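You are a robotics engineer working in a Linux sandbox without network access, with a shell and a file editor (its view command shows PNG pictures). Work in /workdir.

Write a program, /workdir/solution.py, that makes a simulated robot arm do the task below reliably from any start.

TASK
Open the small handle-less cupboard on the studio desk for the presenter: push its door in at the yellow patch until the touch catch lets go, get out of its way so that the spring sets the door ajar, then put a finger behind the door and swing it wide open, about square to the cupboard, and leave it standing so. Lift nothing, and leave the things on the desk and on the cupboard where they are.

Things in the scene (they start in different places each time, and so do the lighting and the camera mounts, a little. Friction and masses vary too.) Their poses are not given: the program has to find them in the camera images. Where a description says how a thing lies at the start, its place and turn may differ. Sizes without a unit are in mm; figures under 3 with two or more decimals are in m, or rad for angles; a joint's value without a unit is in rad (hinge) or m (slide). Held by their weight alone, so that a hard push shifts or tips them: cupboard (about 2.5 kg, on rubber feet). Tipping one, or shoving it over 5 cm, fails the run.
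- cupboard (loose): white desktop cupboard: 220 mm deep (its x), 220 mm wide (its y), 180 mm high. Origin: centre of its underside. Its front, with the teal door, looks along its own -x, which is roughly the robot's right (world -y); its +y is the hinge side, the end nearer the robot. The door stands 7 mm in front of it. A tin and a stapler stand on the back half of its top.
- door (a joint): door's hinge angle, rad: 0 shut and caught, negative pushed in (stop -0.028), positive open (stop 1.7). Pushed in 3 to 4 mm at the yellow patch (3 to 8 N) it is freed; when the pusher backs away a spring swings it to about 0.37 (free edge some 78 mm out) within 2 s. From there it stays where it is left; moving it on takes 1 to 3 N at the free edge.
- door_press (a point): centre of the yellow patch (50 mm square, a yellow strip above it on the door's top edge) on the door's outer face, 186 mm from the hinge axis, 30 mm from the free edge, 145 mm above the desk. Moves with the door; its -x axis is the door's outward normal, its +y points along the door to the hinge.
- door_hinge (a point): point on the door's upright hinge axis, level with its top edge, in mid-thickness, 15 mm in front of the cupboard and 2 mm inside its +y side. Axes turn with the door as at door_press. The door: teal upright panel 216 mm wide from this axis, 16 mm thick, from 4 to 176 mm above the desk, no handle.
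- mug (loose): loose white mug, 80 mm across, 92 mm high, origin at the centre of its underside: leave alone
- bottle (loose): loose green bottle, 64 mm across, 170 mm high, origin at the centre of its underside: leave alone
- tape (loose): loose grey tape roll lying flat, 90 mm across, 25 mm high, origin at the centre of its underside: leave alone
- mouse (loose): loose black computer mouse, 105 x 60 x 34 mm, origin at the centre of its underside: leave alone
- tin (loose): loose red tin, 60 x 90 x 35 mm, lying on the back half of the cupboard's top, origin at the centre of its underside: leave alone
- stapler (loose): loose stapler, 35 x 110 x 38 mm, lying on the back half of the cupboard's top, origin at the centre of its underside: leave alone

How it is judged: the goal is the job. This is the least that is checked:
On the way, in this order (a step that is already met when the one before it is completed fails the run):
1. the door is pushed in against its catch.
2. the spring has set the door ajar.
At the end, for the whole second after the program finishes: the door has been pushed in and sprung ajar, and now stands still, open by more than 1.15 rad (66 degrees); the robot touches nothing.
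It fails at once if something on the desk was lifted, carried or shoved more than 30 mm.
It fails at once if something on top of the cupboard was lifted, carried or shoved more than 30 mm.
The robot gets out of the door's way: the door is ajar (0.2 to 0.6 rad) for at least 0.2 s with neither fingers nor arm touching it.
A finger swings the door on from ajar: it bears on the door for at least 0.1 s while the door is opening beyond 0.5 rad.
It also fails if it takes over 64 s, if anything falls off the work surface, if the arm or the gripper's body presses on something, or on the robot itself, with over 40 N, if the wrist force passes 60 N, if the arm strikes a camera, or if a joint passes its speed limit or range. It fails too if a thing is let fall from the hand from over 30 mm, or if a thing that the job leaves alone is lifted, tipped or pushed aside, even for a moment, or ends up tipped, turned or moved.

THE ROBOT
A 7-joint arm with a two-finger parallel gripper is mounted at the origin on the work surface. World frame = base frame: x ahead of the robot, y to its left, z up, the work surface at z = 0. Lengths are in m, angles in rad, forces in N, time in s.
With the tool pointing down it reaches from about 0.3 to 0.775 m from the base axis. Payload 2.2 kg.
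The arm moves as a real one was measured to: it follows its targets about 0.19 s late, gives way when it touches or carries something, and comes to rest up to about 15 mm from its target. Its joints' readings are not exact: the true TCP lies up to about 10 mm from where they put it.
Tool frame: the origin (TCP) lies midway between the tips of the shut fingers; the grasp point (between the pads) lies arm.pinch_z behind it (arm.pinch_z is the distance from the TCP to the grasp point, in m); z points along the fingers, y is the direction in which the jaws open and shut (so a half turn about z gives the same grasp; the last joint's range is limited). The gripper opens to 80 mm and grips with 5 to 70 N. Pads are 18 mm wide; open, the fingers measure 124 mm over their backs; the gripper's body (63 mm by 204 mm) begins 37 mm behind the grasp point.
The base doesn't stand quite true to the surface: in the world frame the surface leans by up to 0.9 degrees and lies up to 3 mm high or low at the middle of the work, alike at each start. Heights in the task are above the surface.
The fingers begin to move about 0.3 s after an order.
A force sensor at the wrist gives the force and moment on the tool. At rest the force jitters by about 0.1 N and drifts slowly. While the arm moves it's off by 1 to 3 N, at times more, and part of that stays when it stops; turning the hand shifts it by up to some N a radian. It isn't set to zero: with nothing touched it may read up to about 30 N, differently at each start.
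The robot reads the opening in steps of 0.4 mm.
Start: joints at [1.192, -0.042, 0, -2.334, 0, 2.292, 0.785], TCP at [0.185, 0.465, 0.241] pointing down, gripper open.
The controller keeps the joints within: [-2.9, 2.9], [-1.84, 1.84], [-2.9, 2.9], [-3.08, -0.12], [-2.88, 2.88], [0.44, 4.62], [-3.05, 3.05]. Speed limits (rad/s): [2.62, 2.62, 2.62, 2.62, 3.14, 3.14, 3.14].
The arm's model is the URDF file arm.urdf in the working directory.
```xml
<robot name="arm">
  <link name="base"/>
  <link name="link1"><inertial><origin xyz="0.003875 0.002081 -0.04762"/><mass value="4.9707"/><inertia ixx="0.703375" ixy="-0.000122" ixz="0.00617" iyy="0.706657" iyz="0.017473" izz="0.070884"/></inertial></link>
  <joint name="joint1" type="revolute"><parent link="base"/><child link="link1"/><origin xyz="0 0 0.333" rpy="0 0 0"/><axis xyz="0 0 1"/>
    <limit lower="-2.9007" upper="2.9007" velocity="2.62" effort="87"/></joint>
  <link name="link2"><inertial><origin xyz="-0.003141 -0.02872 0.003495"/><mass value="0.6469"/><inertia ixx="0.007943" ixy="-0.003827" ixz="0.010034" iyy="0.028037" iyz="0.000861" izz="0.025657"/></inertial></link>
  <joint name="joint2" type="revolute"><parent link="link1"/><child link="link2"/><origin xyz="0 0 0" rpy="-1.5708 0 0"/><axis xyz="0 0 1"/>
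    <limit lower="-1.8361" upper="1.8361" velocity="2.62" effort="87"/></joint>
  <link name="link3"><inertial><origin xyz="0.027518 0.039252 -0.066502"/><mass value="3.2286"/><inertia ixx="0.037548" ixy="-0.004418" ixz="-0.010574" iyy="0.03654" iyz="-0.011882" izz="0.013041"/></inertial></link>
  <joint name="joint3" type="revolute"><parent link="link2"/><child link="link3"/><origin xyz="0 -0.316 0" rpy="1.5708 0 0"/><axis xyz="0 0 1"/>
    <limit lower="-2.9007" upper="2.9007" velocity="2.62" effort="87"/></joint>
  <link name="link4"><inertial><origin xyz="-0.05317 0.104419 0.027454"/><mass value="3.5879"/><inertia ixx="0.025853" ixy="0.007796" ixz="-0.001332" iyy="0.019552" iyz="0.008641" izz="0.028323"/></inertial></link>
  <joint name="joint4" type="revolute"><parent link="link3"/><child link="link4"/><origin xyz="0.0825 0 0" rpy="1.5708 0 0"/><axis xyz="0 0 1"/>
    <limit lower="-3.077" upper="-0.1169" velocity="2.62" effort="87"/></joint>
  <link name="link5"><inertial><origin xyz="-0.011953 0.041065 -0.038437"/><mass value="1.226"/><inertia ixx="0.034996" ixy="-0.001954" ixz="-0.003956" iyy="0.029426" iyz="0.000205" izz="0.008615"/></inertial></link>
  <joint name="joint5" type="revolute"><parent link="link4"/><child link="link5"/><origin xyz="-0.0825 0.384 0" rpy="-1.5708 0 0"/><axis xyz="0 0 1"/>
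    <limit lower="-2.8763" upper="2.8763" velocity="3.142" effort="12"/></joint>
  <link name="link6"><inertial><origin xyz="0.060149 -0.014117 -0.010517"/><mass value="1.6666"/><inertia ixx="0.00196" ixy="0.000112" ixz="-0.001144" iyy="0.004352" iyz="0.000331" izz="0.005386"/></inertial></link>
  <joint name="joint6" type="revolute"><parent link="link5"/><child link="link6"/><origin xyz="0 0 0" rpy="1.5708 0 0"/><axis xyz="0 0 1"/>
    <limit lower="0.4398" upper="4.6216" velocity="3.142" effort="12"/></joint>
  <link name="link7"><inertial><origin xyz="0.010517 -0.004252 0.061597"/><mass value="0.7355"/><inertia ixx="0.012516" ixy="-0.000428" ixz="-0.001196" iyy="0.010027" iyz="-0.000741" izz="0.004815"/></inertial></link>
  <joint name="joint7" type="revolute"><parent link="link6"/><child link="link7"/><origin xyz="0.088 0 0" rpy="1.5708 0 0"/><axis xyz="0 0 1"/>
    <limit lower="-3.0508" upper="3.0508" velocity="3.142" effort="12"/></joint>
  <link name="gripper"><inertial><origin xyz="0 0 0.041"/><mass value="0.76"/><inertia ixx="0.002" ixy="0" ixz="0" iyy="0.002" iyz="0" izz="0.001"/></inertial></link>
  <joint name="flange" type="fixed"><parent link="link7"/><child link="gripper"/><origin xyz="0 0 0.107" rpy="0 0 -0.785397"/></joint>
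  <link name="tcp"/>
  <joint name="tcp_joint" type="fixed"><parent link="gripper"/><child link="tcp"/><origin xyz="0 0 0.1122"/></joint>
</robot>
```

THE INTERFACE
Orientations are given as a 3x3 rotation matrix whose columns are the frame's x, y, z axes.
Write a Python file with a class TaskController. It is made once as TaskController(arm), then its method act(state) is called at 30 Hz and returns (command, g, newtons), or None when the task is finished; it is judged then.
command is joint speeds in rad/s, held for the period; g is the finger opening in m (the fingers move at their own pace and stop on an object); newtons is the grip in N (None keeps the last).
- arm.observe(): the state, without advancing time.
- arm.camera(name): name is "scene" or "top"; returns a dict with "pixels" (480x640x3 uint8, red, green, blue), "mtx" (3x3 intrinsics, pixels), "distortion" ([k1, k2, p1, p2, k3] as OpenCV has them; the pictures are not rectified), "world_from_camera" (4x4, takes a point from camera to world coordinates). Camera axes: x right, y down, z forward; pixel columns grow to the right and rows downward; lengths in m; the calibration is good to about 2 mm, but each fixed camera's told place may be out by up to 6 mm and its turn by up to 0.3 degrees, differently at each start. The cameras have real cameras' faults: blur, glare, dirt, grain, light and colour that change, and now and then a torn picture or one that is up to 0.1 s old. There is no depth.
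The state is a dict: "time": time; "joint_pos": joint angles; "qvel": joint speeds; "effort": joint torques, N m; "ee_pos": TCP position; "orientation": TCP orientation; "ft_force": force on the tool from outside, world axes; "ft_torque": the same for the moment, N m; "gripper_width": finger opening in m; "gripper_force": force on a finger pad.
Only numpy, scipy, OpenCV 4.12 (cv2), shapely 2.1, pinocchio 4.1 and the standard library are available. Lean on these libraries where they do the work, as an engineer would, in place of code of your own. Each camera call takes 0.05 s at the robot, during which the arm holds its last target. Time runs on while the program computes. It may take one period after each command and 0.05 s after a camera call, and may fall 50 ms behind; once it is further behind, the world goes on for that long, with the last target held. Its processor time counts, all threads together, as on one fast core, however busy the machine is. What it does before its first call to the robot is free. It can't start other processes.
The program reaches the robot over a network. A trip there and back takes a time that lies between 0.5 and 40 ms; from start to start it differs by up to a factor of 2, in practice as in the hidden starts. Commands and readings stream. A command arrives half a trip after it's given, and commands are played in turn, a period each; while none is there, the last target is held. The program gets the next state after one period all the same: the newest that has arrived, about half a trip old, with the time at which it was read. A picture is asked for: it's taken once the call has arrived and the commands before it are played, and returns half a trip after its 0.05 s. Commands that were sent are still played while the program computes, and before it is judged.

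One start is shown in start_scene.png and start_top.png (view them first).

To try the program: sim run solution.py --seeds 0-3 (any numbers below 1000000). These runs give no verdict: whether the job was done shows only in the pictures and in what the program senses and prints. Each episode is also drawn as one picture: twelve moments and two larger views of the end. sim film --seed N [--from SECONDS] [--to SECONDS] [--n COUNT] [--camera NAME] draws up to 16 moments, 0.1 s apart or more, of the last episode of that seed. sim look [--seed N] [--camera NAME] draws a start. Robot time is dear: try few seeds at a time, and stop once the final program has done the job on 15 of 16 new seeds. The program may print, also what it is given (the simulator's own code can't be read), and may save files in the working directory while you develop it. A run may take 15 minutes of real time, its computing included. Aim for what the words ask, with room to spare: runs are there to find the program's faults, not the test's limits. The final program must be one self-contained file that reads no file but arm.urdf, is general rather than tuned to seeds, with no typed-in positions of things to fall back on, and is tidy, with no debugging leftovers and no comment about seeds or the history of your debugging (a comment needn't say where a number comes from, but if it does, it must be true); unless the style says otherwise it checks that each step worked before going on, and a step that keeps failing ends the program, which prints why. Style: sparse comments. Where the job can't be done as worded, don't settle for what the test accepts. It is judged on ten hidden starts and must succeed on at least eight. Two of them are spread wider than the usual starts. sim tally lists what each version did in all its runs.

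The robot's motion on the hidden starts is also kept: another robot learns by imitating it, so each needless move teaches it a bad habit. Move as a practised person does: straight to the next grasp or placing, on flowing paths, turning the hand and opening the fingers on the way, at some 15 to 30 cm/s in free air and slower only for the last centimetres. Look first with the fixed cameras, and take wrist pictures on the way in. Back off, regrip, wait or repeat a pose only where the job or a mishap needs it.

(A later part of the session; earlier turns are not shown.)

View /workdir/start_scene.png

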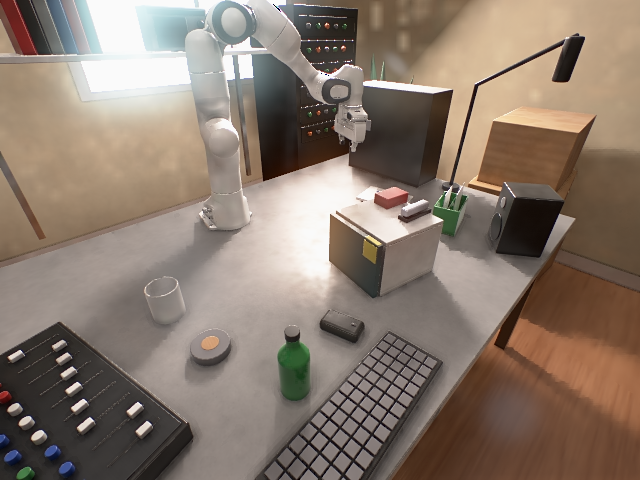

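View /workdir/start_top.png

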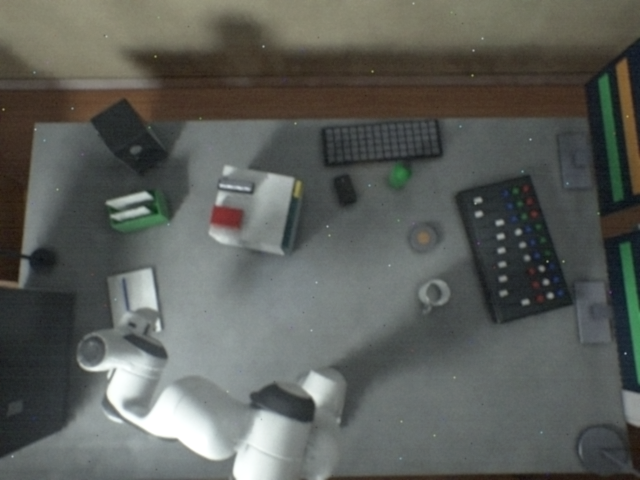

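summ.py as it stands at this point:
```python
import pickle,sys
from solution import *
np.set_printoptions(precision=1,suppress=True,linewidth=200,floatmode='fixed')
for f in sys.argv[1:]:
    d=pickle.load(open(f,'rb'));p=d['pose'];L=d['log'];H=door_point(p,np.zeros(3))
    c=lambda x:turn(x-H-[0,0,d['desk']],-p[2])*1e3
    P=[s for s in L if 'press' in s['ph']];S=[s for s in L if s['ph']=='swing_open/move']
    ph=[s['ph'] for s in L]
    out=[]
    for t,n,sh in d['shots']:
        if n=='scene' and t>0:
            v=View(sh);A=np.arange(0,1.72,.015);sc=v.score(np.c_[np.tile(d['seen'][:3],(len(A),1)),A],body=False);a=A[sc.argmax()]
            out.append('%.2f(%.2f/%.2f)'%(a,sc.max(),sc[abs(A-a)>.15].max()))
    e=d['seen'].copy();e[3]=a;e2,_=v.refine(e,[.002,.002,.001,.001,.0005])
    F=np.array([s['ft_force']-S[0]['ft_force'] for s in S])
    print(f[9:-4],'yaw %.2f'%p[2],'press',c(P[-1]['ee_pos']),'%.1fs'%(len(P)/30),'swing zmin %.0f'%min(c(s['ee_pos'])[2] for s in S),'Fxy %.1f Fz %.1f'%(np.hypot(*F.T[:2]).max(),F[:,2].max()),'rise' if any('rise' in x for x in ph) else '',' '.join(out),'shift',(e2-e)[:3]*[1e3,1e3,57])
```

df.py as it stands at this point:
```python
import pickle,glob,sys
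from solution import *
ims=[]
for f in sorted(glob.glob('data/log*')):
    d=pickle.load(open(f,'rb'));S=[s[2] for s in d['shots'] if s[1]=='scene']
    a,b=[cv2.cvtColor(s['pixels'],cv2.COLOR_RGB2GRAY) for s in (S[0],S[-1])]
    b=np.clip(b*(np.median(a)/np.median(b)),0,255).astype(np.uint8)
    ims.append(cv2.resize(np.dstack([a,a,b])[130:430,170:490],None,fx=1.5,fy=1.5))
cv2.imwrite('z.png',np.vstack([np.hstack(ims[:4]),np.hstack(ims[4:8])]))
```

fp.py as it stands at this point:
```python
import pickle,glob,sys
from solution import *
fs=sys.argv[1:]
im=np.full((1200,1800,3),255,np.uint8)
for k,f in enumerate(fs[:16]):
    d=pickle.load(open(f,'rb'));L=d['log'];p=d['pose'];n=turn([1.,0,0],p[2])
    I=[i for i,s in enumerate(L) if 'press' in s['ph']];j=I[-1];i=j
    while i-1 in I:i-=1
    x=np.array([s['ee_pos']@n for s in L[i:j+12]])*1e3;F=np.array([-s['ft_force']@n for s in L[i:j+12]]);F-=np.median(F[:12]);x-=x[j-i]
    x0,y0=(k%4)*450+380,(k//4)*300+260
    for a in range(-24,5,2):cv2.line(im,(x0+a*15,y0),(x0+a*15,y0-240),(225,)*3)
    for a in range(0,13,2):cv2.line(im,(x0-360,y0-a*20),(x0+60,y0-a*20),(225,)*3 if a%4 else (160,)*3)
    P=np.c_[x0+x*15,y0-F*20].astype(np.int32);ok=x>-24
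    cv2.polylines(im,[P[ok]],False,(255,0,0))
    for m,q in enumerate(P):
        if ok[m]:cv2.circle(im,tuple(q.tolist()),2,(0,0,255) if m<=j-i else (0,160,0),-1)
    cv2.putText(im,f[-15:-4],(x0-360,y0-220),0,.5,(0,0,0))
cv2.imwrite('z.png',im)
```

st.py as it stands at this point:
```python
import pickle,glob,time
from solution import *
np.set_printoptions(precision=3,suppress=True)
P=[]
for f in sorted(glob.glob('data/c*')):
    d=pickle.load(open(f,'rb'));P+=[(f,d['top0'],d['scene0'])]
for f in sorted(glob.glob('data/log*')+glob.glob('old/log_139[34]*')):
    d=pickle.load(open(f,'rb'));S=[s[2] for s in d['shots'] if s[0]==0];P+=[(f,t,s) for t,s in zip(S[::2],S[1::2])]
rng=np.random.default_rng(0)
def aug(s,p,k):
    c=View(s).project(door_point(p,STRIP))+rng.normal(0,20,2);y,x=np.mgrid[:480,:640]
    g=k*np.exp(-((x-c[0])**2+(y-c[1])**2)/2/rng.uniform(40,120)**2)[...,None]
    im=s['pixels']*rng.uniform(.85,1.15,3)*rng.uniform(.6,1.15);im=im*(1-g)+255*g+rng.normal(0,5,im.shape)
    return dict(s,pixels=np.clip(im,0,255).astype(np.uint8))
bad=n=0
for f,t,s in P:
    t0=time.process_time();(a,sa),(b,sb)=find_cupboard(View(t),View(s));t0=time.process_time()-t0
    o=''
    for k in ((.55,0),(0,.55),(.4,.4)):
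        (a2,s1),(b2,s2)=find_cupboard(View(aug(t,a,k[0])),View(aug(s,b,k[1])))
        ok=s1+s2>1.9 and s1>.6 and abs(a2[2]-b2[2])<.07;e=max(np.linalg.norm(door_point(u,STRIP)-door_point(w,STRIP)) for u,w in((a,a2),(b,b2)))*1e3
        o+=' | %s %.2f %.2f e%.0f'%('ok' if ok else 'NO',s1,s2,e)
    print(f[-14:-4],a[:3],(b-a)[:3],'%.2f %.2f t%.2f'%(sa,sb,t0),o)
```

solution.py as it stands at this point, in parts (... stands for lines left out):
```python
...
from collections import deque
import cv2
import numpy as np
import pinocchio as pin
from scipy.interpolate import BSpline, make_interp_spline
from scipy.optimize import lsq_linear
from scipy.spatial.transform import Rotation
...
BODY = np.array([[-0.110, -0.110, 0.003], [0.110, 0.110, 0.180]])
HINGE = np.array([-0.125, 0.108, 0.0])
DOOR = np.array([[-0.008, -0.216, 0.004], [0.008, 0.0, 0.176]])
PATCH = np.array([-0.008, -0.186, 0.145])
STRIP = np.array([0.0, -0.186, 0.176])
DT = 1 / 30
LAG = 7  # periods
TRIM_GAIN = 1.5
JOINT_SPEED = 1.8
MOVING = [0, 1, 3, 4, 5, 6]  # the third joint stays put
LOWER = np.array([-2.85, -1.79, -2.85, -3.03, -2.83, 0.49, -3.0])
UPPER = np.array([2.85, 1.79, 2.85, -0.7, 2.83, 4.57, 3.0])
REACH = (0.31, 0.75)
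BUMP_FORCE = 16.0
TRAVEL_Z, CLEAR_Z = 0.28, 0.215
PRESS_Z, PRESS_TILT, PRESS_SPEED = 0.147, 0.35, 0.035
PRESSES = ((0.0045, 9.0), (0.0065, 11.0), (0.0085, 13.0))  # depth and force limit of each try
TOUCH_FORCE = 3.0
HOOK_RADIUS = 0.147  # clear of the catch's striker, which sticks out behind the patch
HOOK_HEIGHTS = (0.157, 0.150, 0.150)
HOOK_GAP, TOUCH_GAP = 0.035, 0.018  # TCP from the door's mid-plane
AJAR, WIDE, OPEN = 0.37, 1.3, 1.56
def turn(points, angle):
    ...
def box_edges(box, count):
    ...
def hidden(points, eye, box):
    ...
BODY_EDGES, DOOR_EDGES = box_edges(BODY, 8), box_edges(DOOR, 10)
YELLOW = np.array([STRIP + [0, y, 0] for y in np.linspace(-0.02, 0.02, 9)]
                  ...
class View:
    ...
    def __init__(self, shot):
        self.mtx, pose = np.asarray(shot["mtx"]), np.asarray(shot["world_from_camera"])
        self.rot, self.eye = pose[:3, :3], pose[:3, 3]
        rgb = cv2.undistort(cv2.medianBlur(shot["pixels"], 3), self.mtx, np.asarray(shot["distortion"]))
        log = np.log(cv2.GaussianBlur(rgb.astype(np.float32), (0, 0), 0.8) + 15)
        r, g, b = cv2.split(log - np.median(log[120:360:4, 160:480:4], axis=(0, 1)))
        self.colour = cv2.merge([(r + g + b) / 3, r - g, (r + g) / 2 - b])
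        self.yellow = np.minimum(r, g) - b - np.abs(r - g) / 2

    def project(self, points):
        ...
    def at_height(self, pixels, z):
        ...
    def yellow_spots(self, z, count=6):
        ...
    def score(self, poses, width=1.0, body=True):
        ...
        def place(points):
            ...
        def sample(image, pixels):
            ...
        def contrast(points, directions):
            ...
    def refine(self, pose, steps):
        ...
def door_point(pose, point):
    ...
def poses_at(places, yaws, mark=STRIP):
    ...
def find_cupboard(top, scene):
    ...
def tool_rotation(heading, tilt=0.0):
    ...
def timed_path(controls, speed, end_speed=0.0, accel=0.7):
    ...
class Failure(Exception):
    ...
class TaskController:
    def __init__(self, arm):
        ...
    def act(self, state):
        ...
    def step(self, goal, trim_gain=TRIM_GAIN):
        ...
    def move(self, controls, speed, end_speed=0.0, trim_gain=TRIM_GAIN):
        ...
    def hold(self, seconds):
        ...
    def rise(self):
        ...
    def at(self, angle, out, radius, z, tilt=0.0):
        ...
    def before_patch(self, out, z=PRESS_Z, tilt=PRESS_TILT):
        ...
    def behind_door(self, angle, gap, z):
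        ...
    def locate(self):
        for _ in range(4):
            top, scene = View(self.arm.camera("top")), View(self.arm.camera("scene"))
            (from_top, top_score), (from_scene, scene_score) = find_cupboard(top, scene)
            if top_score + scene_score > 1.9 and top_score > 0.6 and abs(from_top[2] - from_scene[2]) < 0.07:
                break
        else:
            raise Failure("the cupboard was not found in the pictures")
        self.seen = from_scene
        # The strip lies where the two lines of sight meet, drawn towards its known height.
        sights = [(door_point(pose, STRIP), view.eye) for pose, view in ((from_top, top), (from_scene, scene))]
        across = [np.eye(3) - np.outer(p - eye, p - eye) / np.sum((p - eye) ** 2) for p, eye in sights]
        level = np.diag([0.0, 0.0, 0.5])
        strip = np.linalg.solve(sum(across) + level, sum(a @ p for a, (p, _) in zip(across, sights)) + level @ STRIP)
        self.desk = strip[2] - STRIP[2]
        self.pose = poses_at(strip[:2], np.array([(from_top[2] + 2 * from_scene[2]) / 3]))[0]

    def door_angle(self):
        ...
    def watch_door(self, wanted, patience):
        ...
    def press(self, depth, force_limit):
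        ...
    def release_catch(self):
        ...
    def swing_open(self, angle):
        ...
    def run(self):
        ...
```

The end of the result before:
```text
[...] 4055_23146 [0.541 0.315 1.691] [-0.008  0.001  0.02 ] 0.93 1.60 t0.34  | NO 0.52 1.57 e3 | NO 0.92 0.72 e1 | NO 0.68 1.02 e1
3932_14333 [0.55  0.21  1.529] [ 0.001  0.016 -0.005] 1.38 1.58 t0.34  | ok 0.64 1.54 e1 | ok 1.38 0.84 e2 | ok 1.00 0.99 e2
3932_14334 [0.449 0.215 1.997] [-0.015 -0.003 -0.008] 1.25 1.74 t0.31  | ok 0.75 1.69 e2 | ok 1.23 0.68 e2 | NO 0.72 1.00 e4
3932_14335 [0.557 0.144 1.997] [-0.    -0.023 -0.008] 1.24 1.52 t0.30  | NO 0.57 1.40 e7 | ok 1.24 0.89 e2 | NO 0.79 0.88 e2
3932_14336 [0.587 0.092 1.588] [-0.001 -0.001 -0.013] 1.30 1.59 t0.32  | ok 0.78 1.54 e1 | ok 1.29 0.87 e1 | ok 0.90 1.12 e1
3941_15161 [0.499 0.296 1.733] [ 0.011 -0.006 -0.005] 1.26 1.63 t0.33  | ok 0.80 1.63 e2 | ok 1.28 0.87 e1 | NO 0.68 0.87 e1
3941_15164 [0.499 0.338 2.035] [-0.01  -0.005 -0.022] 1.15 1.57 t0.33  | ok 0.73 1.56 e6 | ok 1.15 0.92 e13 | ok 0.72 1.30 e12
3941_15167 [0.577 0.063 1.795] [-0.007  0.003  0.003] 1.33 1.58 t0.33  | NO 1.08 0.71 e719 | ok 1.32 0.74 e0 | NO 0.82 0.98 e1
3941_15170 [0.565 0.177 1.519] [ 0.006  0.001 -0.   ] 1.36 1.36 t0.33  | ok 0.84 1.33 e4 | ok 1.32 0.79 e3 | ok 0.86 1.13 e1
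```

```bash
cd /workdir; cp solution.py prev.py; python3 - <<'E'
m=open('solution.py').read()
def R(a,b):
    global m
    assert a in m,a
    m=m.replace(a,b)
R('''        self.colour = cv2.merge([(r + g + b) / 3, r - g, (r + g) / 2 - b])
        self.yellow = np.minimum(r, g) - b - np.abs(r - g) / 2
''','''        grey = (r + g + b) / 3
        # Dividing by the local contrast restores what glare washes out and tones down clutter.
        slope = cv2.magnitude(cv2.Sobel(grey, -1, 1, 0), cv2.Sobel(grey, -1, 0, 1)) / 8
        gain = 0.04 / (0.005 + cv2.blur(slope, (61, 61)))
        self.colour = cv2.merge([gain * grey, gain * (r - g), gain * ((r + g) / 2 - b)])
        self.yellow = gain * (np.minimum(r, g) - b - np.abs(r - g) / 2)
''')
open('solution.py','w').write(m)
s=open('st.py').read()
s=s.replace("    print(f[-14","""    def blank(sh,p):
        im=sh['pixels'].copy();c=View(sh).project(np.r_[p[:2],0]+turn(np.array([[x,y,z] for x in(-.15,.13) for y in(-.13,.13) for z in(0,.2)]),p[2]))
        mk=np.zeros((480,640),np.uint8);cv2.fillConvexPoly(mk,cv2.convexHull(c.astype(np.int32)),1);return dict(sh,pixels=cv2.inpaint(im,mk,3,cv2.INPAINT_TELEA))
    (_,f1),(_,f2)=find_cupboard(View(blank(t,a)),View(blank(s,b)));o+=' | false %.2f %.2f'%(f1,f2)
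    print(f[-14""")
open('st.py','w').write(s)
E
OMP_NUM_THREADS=1 python3 st.py; python3 summ.py data/log* old/log_139* old/log_13773* old/log_13778_5513* | sed 's/press.*Fz//'
```

```text
ta/c00_894 [0.606 0.091 0.923] [-0.016  0.004 -0.02 ] 1.46 1.33 t0.36  | ok 1.09 1.31 e2 | ok 1.45 0.82 e0 | ok 1.36 1.21 e2 | false 0.65 0.67
ta/c01_897 [0.422 0.329 2.179] [ 0.003 -0.011  0.   ] 1.58 1.62 t0.33  | ok 1.36 1.59 e0 | ok 1.54 1.39 e2 | ok 1.39 1.50 e2 | false 0.35 0.88
a/c02_1383 [0.555 0.15  1.728] [-0.01   0.001 -0.002] 1.51 1.58 t0.34  | ok 1.19 1.54 e0 | ok 1.49 1.33 e2 | ok 1.29 1.42 e0 | false 1.12 0.45
a/c03_1386 [0.505 0.331 1.755] [-0.006  0.002 -0.017] 1.42 1.38 t0.33  | ok 1.12 1.37 e3 | ok 1.40 1.17 e3 | ok 1.40 1.08 e3 | false 0.55 1.07
a/c04_1384 [0.552 0.138 1.728] [-0.002 -0.001  0.01 ] 1.50 1.56 t0.33  | ok 1.39 1.54 e0 | ok 1.49 1.20 e2 | ok 1.36 1.46 e0 | false 0.59 0.80
a/c05_1385 [0.581 0.195 1.244] [-0.012  0.002  0.003] 1.46 1.50 t0.28  | ok 0.89 1.44 e2 | ok 1.44 1.29 e1 | ok 1.10 1.32 e1 | false 1.17 0.34
a/c06_2242 [0.518 0.108 1.805] [-0.003  0.002  0.01 ] 1.49 1.19 t0.33  | ok 1.32 1.17 e1 | ok 1.49 0.85 e0 | ok 1.46 0.94 e1 | false 0.98 0.51
a/c07_2245 [0.524 0.327 1.533] [-0.008  0.01  -0.005] 1.43 1.35 t0.33  | ok 1.26 1.34 e1 | ok 1.43 0.68 e1 | ok 1.30 0.78 e1 | false 0.96 0.41
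a/c08_2248 [0.507 0.26  1.962] [ 0.005 -0.004 -0.015] 1.43 1.43 t0.30  | ok 1.10 1.40 e3 | ok 1.43 1.30 e3 | ok 1.21 1.27 e3 | false 0.62 0.77
a/c09_2251 [0.569 0.104 1.386] [-0.015  0.001 -0.005] 1.38 1.48 t0.33  | ok 1.26 1.43 e1 | ok 1.36 0.94 e1 | ok 1.18 1.03 e1 | false 0.58 0.66
a/c10_3050 [0.469 0.214 2.015] [-0.001  0.006  0.002] 1.47 1.47 t0.33  | ok 1.21 1.43 e2 | ok 1.45 1.19 e2 | ok 1.40 1.28 e3 | false 1.04 0.30
a/c11_3056 [0.456 0.314 1.947] [ 0.004 -0.009 -0.02 ] 1.37 1.44 t0.29  | ok 1.27 1.41 e0 | ok 1.35 1.18 e0 | ok 1.34 1.23 e1 | false 0.88 0.48
a/c12_3053 [0.541 0.076 0.845] [ 0.002 -0.006 -0.028] 1.41 1.70 t0.29  | ok 1.15 1.68 e1 | ok 1.38 1.41 e1 | ok 1.26 1.45 e1 | false 0.89 0.40
a/c13_3059 [0.602 0.252 1.845] [-0.015 -0.007  0.003] 1.33 1.49 t0.34  | NO 0.57 1.10 e4 | ok 1.34 1.15 e1 | ok 1.13 1.29 e2 | false 0.66 0.59
a/c14_3858 [0.522 0.199 1.671] [-0.004 -0.    -0.013] 1.39 1.36 t0.33  | ok 1.12 1.32 e2 | ok 1.38 0.90 e1 | ok 1.16 1.02 e1 | false 0.53 0.76
a/c15_3861 [0.588 0.213 1.745] [-0.001 -0.005 -0.005] 1.39 1.41 t0.32  | ok 0.91 1.35 e2 | ok 1.39 0.88 e3 | ok 1.31 1.18 e1 | false 1.05 0.35
4041_22459 [0.449 0.215 1.997] [-0.015 -0.003 -0.008] 1.42 1.54 t0.27  | ok 1.11 1.52 e2 | ok 1.41 0.71 e2 | ok 1.39 1.33 e2 | false 0.59 0.75
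4042_22458 [0.564 0.177 1.524] [ 0.007  0.001 -0.007] 1.49 1.29 t0.34  | ok 1.15 1.28 e1 | ok 1.47 1.04 e4 | ok 1.35 1.16 e1 | false 0.96 0.36
4043_22462 [0.526 0.271 1.229] [ 0.003  0.004 -0.005] 1.43 1.44 t0.28  | ok 1.17 1.43 e1 | ok 1.40 1.08 e2 | ok 1.26 1.23 e1 | false 0.83 0.49
4043_22463 [0.566 0.132 1.486] [-0.002 -0.001 -0.03 ] 1.40 1.50 t0.33  | ok 1.31 1.48 e6 | ok 1.40 1.20 e1 | ok 1.36 1.24 e6 | false 0.62 0.88
4052_23051 [0.541 0.105 1.897] [-0.    -0.005  0.017] 1.35 1.48 t0.33  | ok 1.10 1.45 e1 | ok 1.35 1.30 e1 | ok 1.26 1.35 e1 | false 0.55 0.77
4052_23061 [0.59  0.224 1.563] [ 0.007 -0.014  0.   ] 1.44 1.19 t0.33  | ok 0.95 1.15 e2 | ok 1.43 0.82 e1 | ok 1.28 1.00 e1 | false 0.61 0.66
4053_23149 [0.53  0.259 2.032] [-0.01   0.007  0.01 ] 1.47 1.48 t0.33  | NO 0.54 1.16 e43 | ok 1.45 1.22 e1 | ok 1.19 1.29 e1 | false 1.27 0.45
4055_23146 [0.541 0.314 1.693] [-0.007  0.    -0.002] 1.21 1.35 t0.29  | ok 1.06 1.32 e2 | ok 1.24 1.10 e3 | ok 1.05 1.16 e2 | false 0.99 0.39
4055_23146 [0.541 0.314 1.693] [-0.007  0.     0.   ] 1.19 1.35 t0.29  | ok 1.12 1.32 e0 | ok 1.20 1.15 e3 | ok 1.06 1.18 e2 | false 1.00 0.39
4055_23146 [0.541 0.314 1.693] [-0.007  0.    -0.002] 1.21 1.36 t0.31  | ok 1.12 1.33 e1 | ok 1.20 1.09 e3 | ok 1.03 1.22 e3 | false 0.99 0.40
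4055_23146 [0.541 0.314 1.693] [-0.007  0.001  0.   ] 1.20 1.35 t0.27  | ok 0.80 1.33 e4 | ok 1.21 1.09 e2 | ok 1.19 1.12 e2 | false 1.02 0.40
3932_14333 [0.55  0.21  1.529] [ 0.001  0.016 -0.002] 1.45 1.34 t0.31  | ok 1.03 1.33 e1 | ok 1.45 1.01 e3 | ok 1.30 1.18 e2 | false 1.20 0.48
3932_14334 [0.449 0.215 1.997] [-0.015 -0.003 -0.008] 1.42 1.54 t0.28  | ok 1.09 1.50 e1 | ok 1.40 1.17 e2 | ok 1.26 1.32 e5 | false 0.59 0.75
3932_14335 [0.558 0.144 2.   ] [-0.001 -0.024 -0.008] 1.50 1.44 t0.28  | ok 1.19 1.43 e2 | ok 1.48 1.05 e2 | ok 1.22 1.10 e1 | false 0.72 0.86
3932_14336 [0.586 0.092 1.591] [-0.001 -0.001 -0.015] 1.45 1.52 t0.28  | ok 1.35 1.47 e1 | ok 1.46 1.20 e1 | ok 1.40 1.42 e3 | false 0.58 0.80
3941_15161 [0.499 0.296 1.733] [ 0.01  -0.006 -0.008] 1.38 1.46 t0.34  | ok 1.31 1.44 e2 | ok 1.40 1.22 e1 | ok 1.20 1.08 e1 | false 1.21 0.43
3941_15164 [0.499 0.338 2.037] [-0.018  0.001  0.015] 1.39 1.41 t0.33  | ok 1.12 1.39 e7 | ok 1.38 1.26 e1 | ok 1.19 1.33 e6 | false 0.83 0.43
3941_15167 [0.577 0.063 1.795] [-0.007  0.002  0.005] 1.34 1.46 t0.33  | NO 0.60 0.96 e28 | ok 1.33 1.06 e0 | ok 1.31 1.25 e1 | false 0.52 0.82
3941_15170 [0.564 0.177 1.524] [ 0.007  0.001 -0.007] 1.49 1.29 t0.33  | ok 1.17 1.26 e4 | ok 1.46 1.11 e3 | ok 1.36 1.23 e1 | false 0.96 0.36
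14041_22459 yaw 1.99  1.0  0.36(0.87/0.51) 1.53(0.96/0.38) shift [ -94.0 -249.8    1.1]
14042_22458 yaw 1.52  0.9  0.36(0.69/0.41) 1.53(0.82/0.44) shift [-190.6 -180.6    1.4]
14043_22462 yaw 1.23  0.0  0.33(0.77/0.22) 1.57(0.98/0.22) shift [-245.3 -107.6    0.4]
14043_22463 yaw 1.46  2.2  0.34(0.74/0.31) 1.54(0.94/0.28) shift [-211.2 -160.9    1.3]
14052_23051 yaw 1.91  0.5  0.34(0.81/0.45) 1.51(0.95/0.32) shift [-110.8 -239.1    1.0]
14052_23061 yaw 1.56  1.4  0.36(0.81/0.30) 1.57(0.64/0.24) shift [-182.7 -189.6    0.0]
14053_23149 yaw 2.03  2.0  0.36(0.88/0.54) 1.56(0.85/0.41) shift [ -87.9 -251.0    0.7]
14055_23146 yaw 1.71  1.1  0.38(0.77/0.43) 1.54(0.78/0.28) shift [-146.6 -211.3   -1.7]
3932_14333 yaw 1.53  1.0  0.36(0.69/0.30) 1.57(0.81/0.34) shift [-206.0 -179.9    1.9]
3932_14334 yaw 1.99  3.9  0.30(0.84/0.55) 1.53(0.97/0.35) shift [ -94.9 -248.9    0.7]
3932_14335 yaw 1.99  2.4  0.36(0.84/0.50) 1.51(0.82/0.42) shift [ -88.9 -238.1   -1.3]
3932_14336 yaw 1.58  2.0  0.34(0.86/0.36) 1.51(0.92/0.31) shift [-169.8 -183.4   -0.9]
3941_15161 yaw 1.73  1.4  0.34(0.81/0.41) 1.56(0.93/0.33) shift [-156.0 -213.9   -1.6]
3941_15164 yaw 2.05  2.3  0.36(0.86/0.54) 1.56(0.84/0.40) shift [ -80.6 -242.3   -0.7]
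3941_15167 yaw 1.80  1.4  0.36(0.88/0.46) 1.54(1.02/0.40) shift [-144.0 -231.3    1.6]
3941_15170 yaw 1.52  0.9  0.34(0.66/0.38) 1.53(0.84/0.45) shift [-191.7 -180.5    1.7]
3984_20799 yaw 1.80  2.3  0.00(0.97/0.49) 0.00(0.96/0.48) 0.00(0.96/0.47) 0.00(0.96/0.47) 0.00(0.95/0.47) 0.00(0.95/0.48) 0.00(0.96/0.47) 0.00(0.96/0.48) 0.00(0.95/0.47) 0.00(0.96/0.48) 0.00(0.97/0.48) 0.00(0.96/0.47) 0.00(0.95/0.47) 0.00(0.95/0.47) 0.00(0.96/0.48) 0.32(0.80/0.41) 0.33(0.78/0.40) 0.33(0.79/0.40) 0.33(0.80/0.38) 0.33(0.77/0.39) 0.33(0.77/0.40) 1.53(0.93/0.32) shift [-141.9 -231.2    1.9]
3773_5508 yaw 0.91  1.1  0.30(0.82/0.29) 1.53(0.90/0.48) shift [-263.1  -34.3    0.6]
3778_5513 yaw 1.73  2.0 rise 0.33(0.87/0.48) 0.53(0.87/0.42) 0.53(0.87/0.42) 0.53(0.87/0.43) 0.53(0.87/0.42) 0.53(0.87/0.42) 0.58(0.85/0.41) 0.58(0.85/0.41) 0.58(0.85/0.40) 0.58(0.85/0.40) 0.58(0.85/0.41) 0.67(0.82/0.39) 0.67(0.82/0.39) 0.67(0.82/0.39) 0.67(0.82/0.39) 0.67(0.82/0.39) shift [ -21.6 -124.2    0.0]
```

```bash
cd /workdir; sed -i 's/top_score + scene_score > 1.9 and top_score > 0.6 and/top_score + scene_score > 2.0 and/' solution.py; sed -i "s/,'shift',.*/)/" summ.py; cat solution.py wrap.txt > dev.py; mv data/log* old; sim run dev.py --seeds 300-307 | grep -v -e printed -e drawn; python3 summ.py data/log*; python3 df.py; cp z.png z1.png; python3 fp.py data/log*
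```

View /workdir/z1.png

View /workdir/z.png

```text
seed 300: ran (10.75 s, 0.33 s of it while the program computed)
  peaks (forces smoothed over 0.04 s; joint_speed as a share of its limit): {'wrist_N': 6.92, 'joint_speed': 0.54}
    log_14290_28933.pkl [0.53548214 0.19767968 1.68056279 0.        ] 0.0005731750304185101
seed 301: ran (11.15 s, 0.33 s of it while the program computed)
  peaks (forces smoothed over 0.04 s; joint_speed as a share of its limit): {'wrist_N': 7.09, 'joint_speed': 0.45}
    log_14290_28935.pkl [0.5057051  0.03635304 1.92152884 0.        ] 0.0004414581032687048
seed 302: ran (10.9 s, 0.33 s of it while the program computed)
  peaks (forces smoothed over 0.04 s; joint_speed as a share of its limit): {'wrist_N': 6.75, 'joint_speed': 0.51}
    log_14290_28939.pkl [0.49724234 0.17569765 1.87092905 0.        ] 0.0012215893003975908
seed 303: ran (11.02 s, 0.31 s of it while the program computed)
  peaks (forces smoothed over 0.04 s; joint_speed as a share of its limit): {'wrist_N': 6.92, 'joint_speed': 0.48}
    log_14290_28938.pkl [0.57932292 0.18378361 1.80866259 0.        ] 0.0009455668163845521
seed 304: ran (10.27 s, 0.33 s of it while the program computed)
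  peaks (forces smoothed over 0.04 s; joint_speed as a share of its limit): {'wrist_N': 8.1, 'joint_speed': 0.57}
    log_14299_29762.pkl [0.490974   0.31344472 1.59556279 0.        ] -0.0017405961665564462
seed 305: ran (10.38 s, 0.3 s of it while the program computed)
  peaks (forces smoothed over 0.04 s; joint_speed as a share of its limit): {'wrist_N': 6.89, 'joint_speed': 0.47}
    log_14299_29765.pkl [0.55744342 0.29200398 1.96569551 0.        ] 0.003911387653599524
seed 306: ran (10.55 s, 0.31 s of it while the program computed)
  peaks (forces smoothed over 0.04 s; joint_speed as a share of its limit): {'wrist_N': 7.26, 'joint_speed': 0.55}
    log_14299_29767.pkl [0.50681411 0.24991613 1.69806279 0.        ] -0.000927544074884934
seed 307: ran (10.9 s, 0.33 s of it while the program computed)
  peaks (forces smoothed over 0.04 s; joint_speed as a share of its limit): {'wrist_N': 7.07, 'joint_speed': 0.47}
    log_14300_29771.pkl [0.52519444 0.12335356 1.91759571 0.        ] 0.0015691576495970028
8 run
14290_28933 yaw 1.68 press [ -13.6 -188.8  145.9] 1.6s swing zmin 152 Fxy 6.1 Fz 1.7  0.36(0.83/0.44) 1.56(0.85/0.43)
14290_28935 yaw 1.92 press [ -13.6 -187.2  147.0] 1.6s swing zmin 154 Fxy 4.7 Fz 1.6  0.36(0.82/0.40) 1.50(0.85/0.14)
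14290_28938 yaw 1.81 press [ -13.8 -188.0  146.8] 1.7s swing zmin 153 Fxy 5.4 Fz 2.2  0.36(0.79/0.42) 1.53(0.76/0.24)
14290_28939 yaw 1.87 press [ -13.8 -187.5  146.8] 1.8s swing zmin 153 Fxy 6.0 Fz 1.8  0.36(0.75/0.31) 1.50(0.91/0.14)
14299_29762 yaw 1.60 press [ -13.7 -185.0  149.1] 1.6s swing zmin 151 Fxy 4.8 Fz 1.9  0.33(0.68/0.24) 1.57(0.91/0.22)
14299_29765 yaw 1.97 press [ -13.8 -189.8  146.4] 1.4s swing zmin 153 Fxy 4.8 Fz 3.2  0.38(0.77/0.45) 1.56(0.90/0.35)
14299_29767 yaw 1.70 press [ -13.9 -186.8  146.8] 1.6s swing zmin 152 Fxy 5.2 Fz 1.5  0.36(0.81/0.43) 1.54(0.89/0.38)
14300_29771 yaw 1.92 press [ -13.8 -187.9  146.7] 1.6s swing zmin 153 Fxy 3.4 Fz 3.2  0.36(0.81/0.39) 1.53(0.94/0.23)
```

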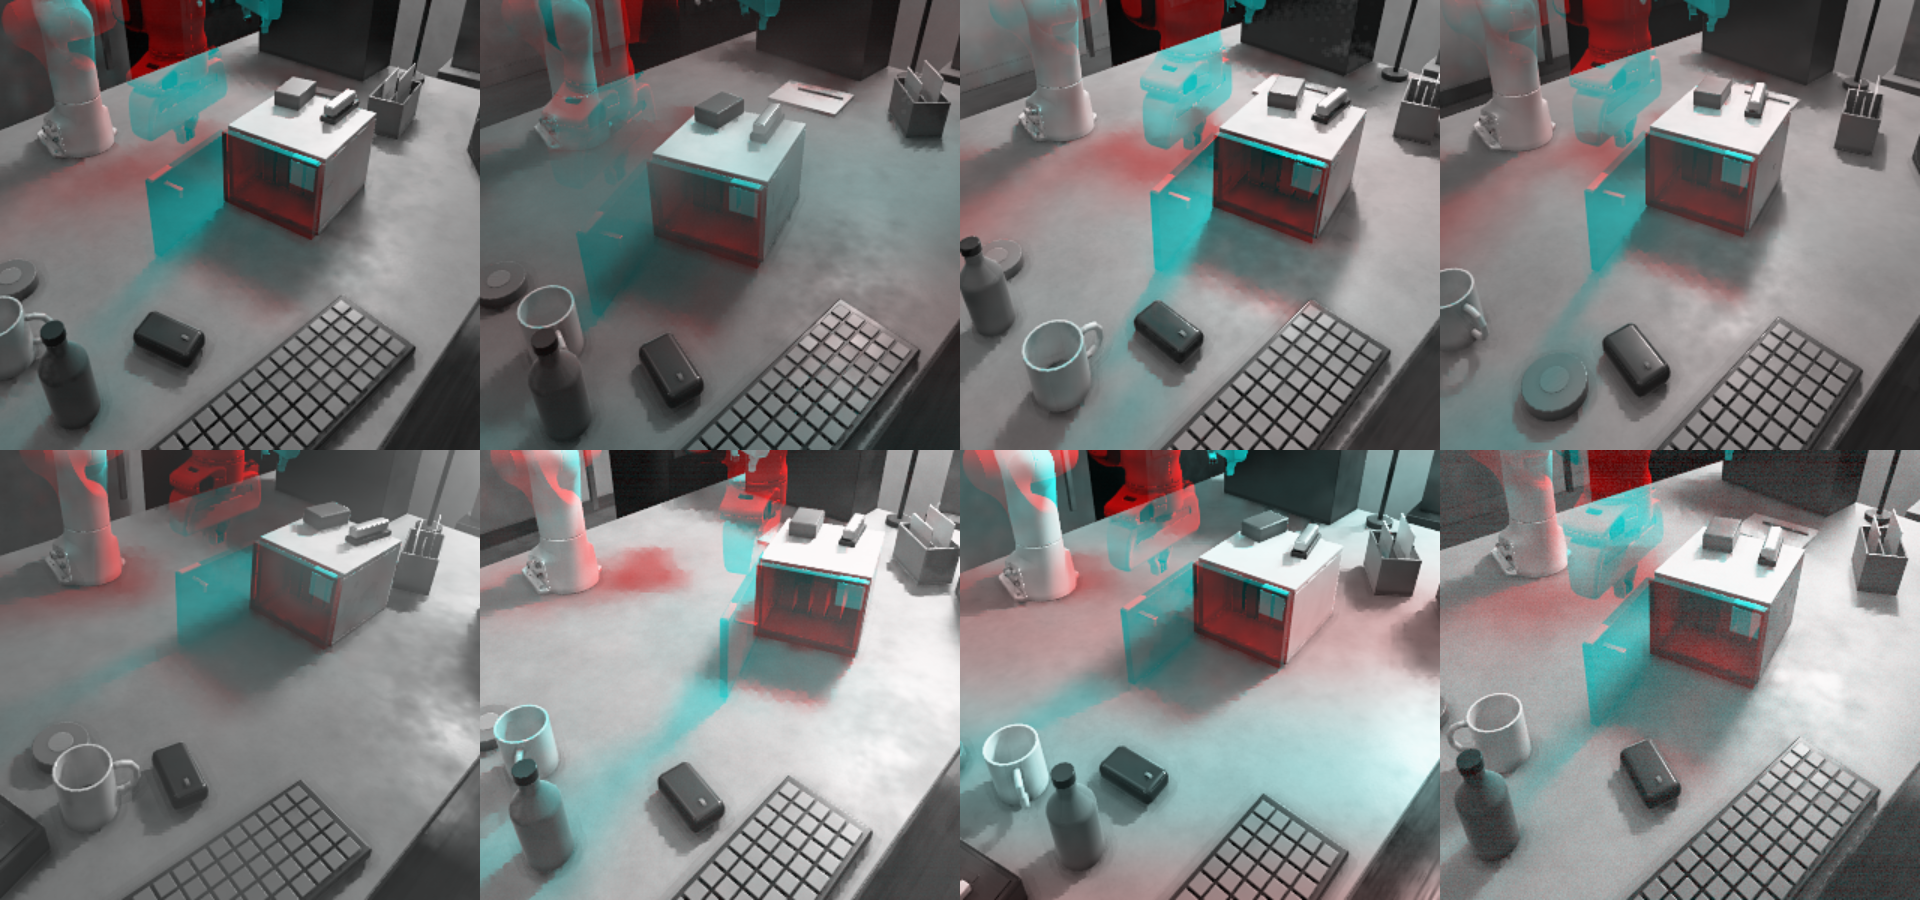

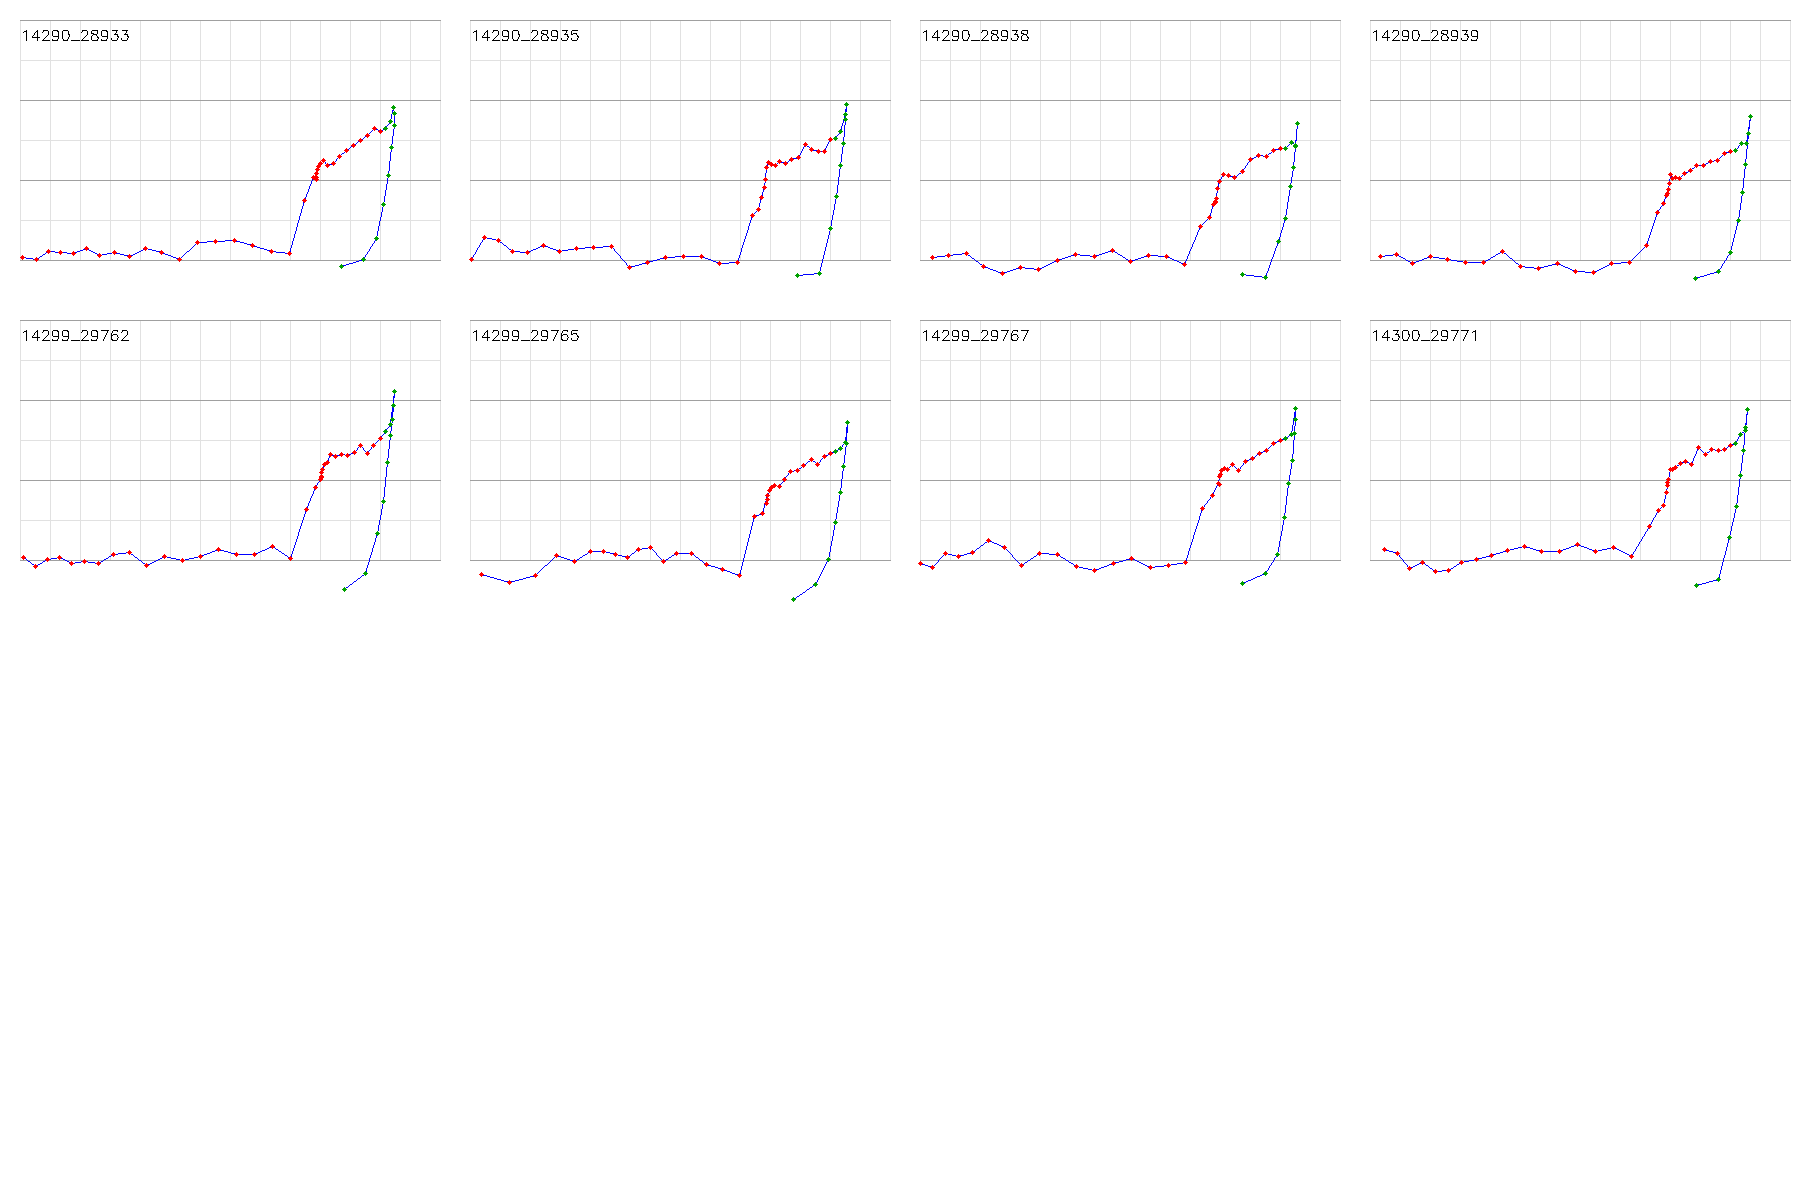

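```bash
cd /workdir; sim run solution.py --seeds 308-315,11 | tee out.txt; python3 - <<'E'
import re,cv2,numpy as np
F=re.findall(r'picture: (\S+)',open('/workdir/out.txt').read())
I=[cv2.resize(cv2.imread(f)[675:],None,fx=.55,fy=.55,interpolation=cv2.INTER_AREA) for f in F]
while len(I)%3:I.append(I[0]*0)
cv2.imwrite('/workdir/z.png',np.vstack([np.hstack(I[i:i+3]) for i in range(0,len(I),3)]))
E
sim tally | tail -20
```

View /workdir/z.png

```text
seed 308: ran (10.78 s, 0.33 s of it while the program computed)
  peaks (forces smoothed over 0.04 s; joint_speed as a share of its limit): {'wrist_N': 7.5, 'joint_speed': 0.54}
seed 309: ran (11.24 s, 0.33 s of it while the program computed)
  peaks (forces smoothed over 0.04 s; joint_speed as a share of its limit): {'wrist_N': 6.74, 'joint_speed': 0.48}
seed 310: ran (10.49 s, 0.29 s of it while the program computed)
  peaks (forces smoothed over 0.04 s; joint_speed as a share of its limit): {'wrist_N': 8.12, 'joint_speed': 0.57}
seed 311: ran (10.85 s, 0.33 s of it while the program computed)
  peaks (forces smoothed over 0.04 s; joint_speed as a share of its limit): {'wrist_N': 7.43, 'joint_speed': 0.52}
seed 312: ran (10.78 s, 0.33 s of it while the program computed)
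  peaks (forces smoothed over 0.04 s; joint_speed as a share of its limit): {'wrist_N': 7.95, 'joint_speed': 0.54}
seed 313: ran (10.52 s, 0.32 s of it while the program computed)
  peaks (forces smoothed over 0.04 s; joint_speed as a share of its limit): {'wrist_N': 7.46, 'joint_speed': 0.51}
seed 314: ran (10.86 s, 0.35 s of it while the program computed)
  peaks (forces smoothed over 0.04 s; joint_speed as a share of its limit): {'wrist_N': 7.18, 'joint_speed': 0.49}
seed 315: ran (10.64 s, 0.34 s of it while the program computed)
  peaks (forces smoothed over 0.04 s; joint_speed as a share of its limit): {'wrist_N': 6.81, 'joint_speed': 0.47}
seed 11: ran (10.98 s, 0.28 s of it while the program computed)
  peaks (forces smoothed over 0.04 s; joint_speed as a share of its limit): {'wrist_N': 9.29, 'joint_speed': 0.59}
seed 11 drawn, picture: /workdir/pics/film_59_11.png
seed 308 drawn, picture: /workdir/pics/film_59_308.png
seed 309 drawn, picture: /workdir/pics/film_59_309.png
seed 310 drawn, picture: /workdir/pics/film_59_310.png
seed 311 drawn, picture: /workdir/pics/film_59_311.png
seed 312 drawn, picture: /workdir/pics/film_59_312.png
seed 313 drawn, picture: /workdir/pics/film_59_313.png
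seed 314 drawn, picture: /workdir/pics/film_59_314.png
seed 315 drawn, picture: /workdir/pics/film_59_315.png
9 run
version 1, cap.py: 2 runs, on seeds 0-1; peak wrist force 0 N, highest fall 0 mm, largest shift of a thing to be left alone 0 mm
version 2, cap.py: 14 runs, on seeds 2-15; peak wrist force 0 N, highest fall 0 mm, largest shift of a thing to be left alone 0 mm
version 3, dev.py: 1 runs, on seeds 4; peak wrist force 10 N, highest fall 0 mm, largest shift of a thing to be left alone 0 mm
version 4, dev.py: 4 runs, on seeds 0-3; peak wrist force 20 N, highest fall 0 mm, largest shift of a thing to be left alone 1 mm
version 5, dev.py: 4 runs, on seeds 1-3,12; peak wrist force 10 N, highest fall 0 mm, largest shift of a thing to be left alone 0 mm
version 6, dev.py: 8 runs, on seeds 100-107; peak wrist force 10 N, highest fall 0 mm, largest shift of a thing to be left alone 9 mm
version 7, fault.py: 1 runs, on seeds 106; peak wrist force 10 N, highest fall 0 mm, largest shift of a thing to be left alone 10 mm
version 8, dev.py: 8 runs, on seeds 102,107,200-205; peak wrist force 9 N, highest fall 0 mm, largest shift of a thing to be left alone 0 mm
version 9, dev.py: 8 runs, on seeds 300-307; peak wrist force 8 N, highest fall 0 mm, largest shift of a thing to be left alone 0 mm
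version 10, solution.py as it stands: 9 runs, on seeds 11,308-315; peak wrist force 9 N, highest fall 0 mm, largest shift of a thing to be left alone 0 mm
```

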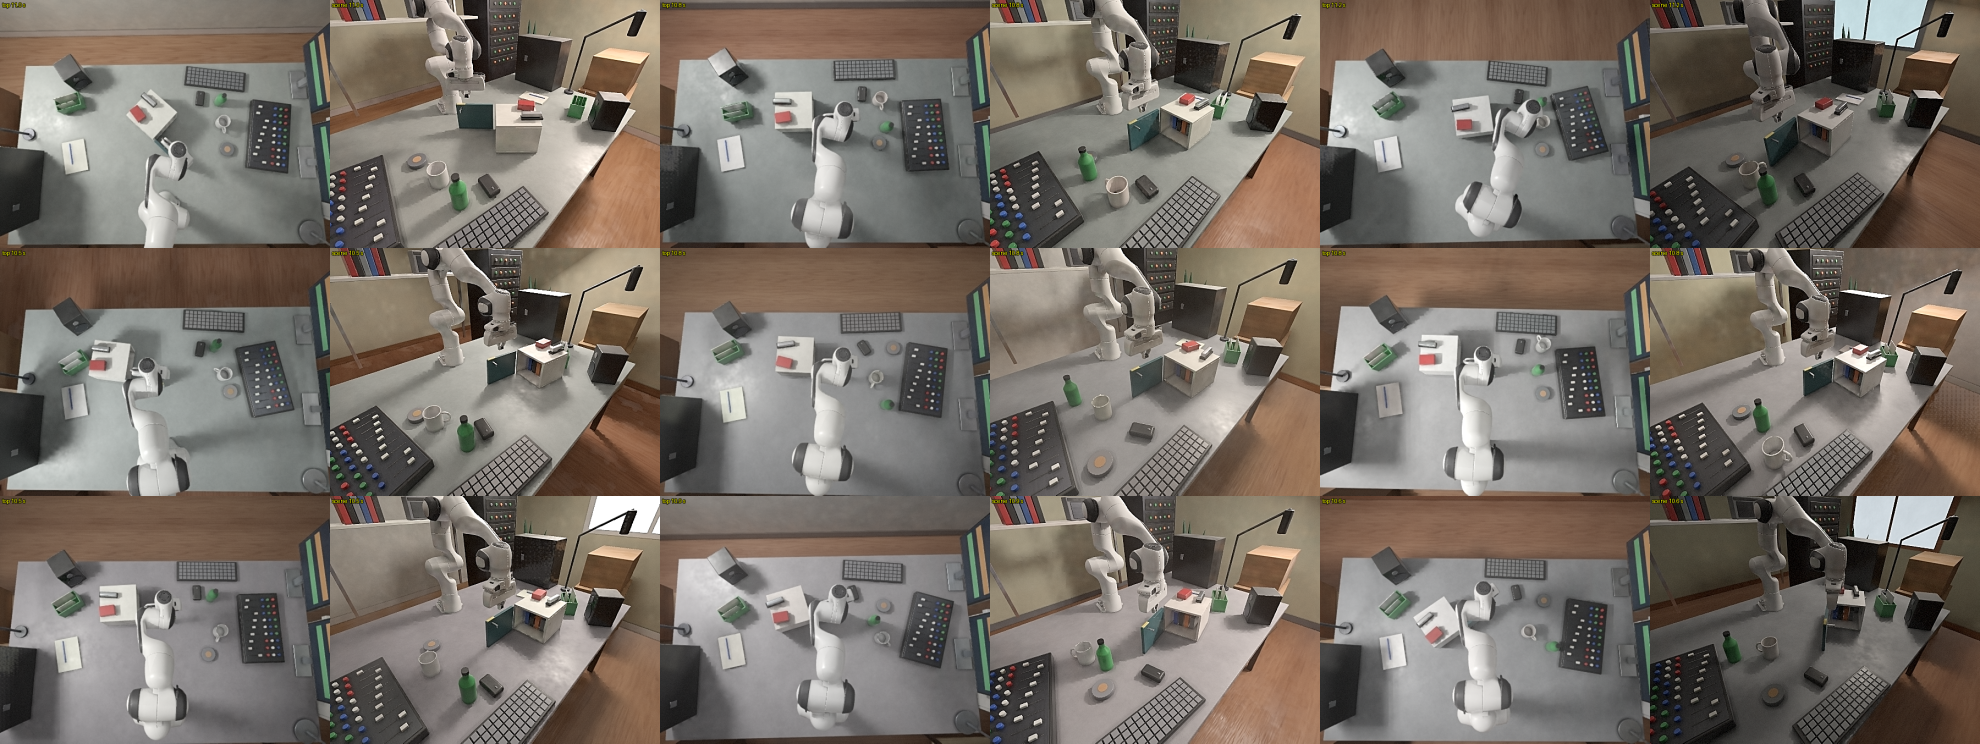

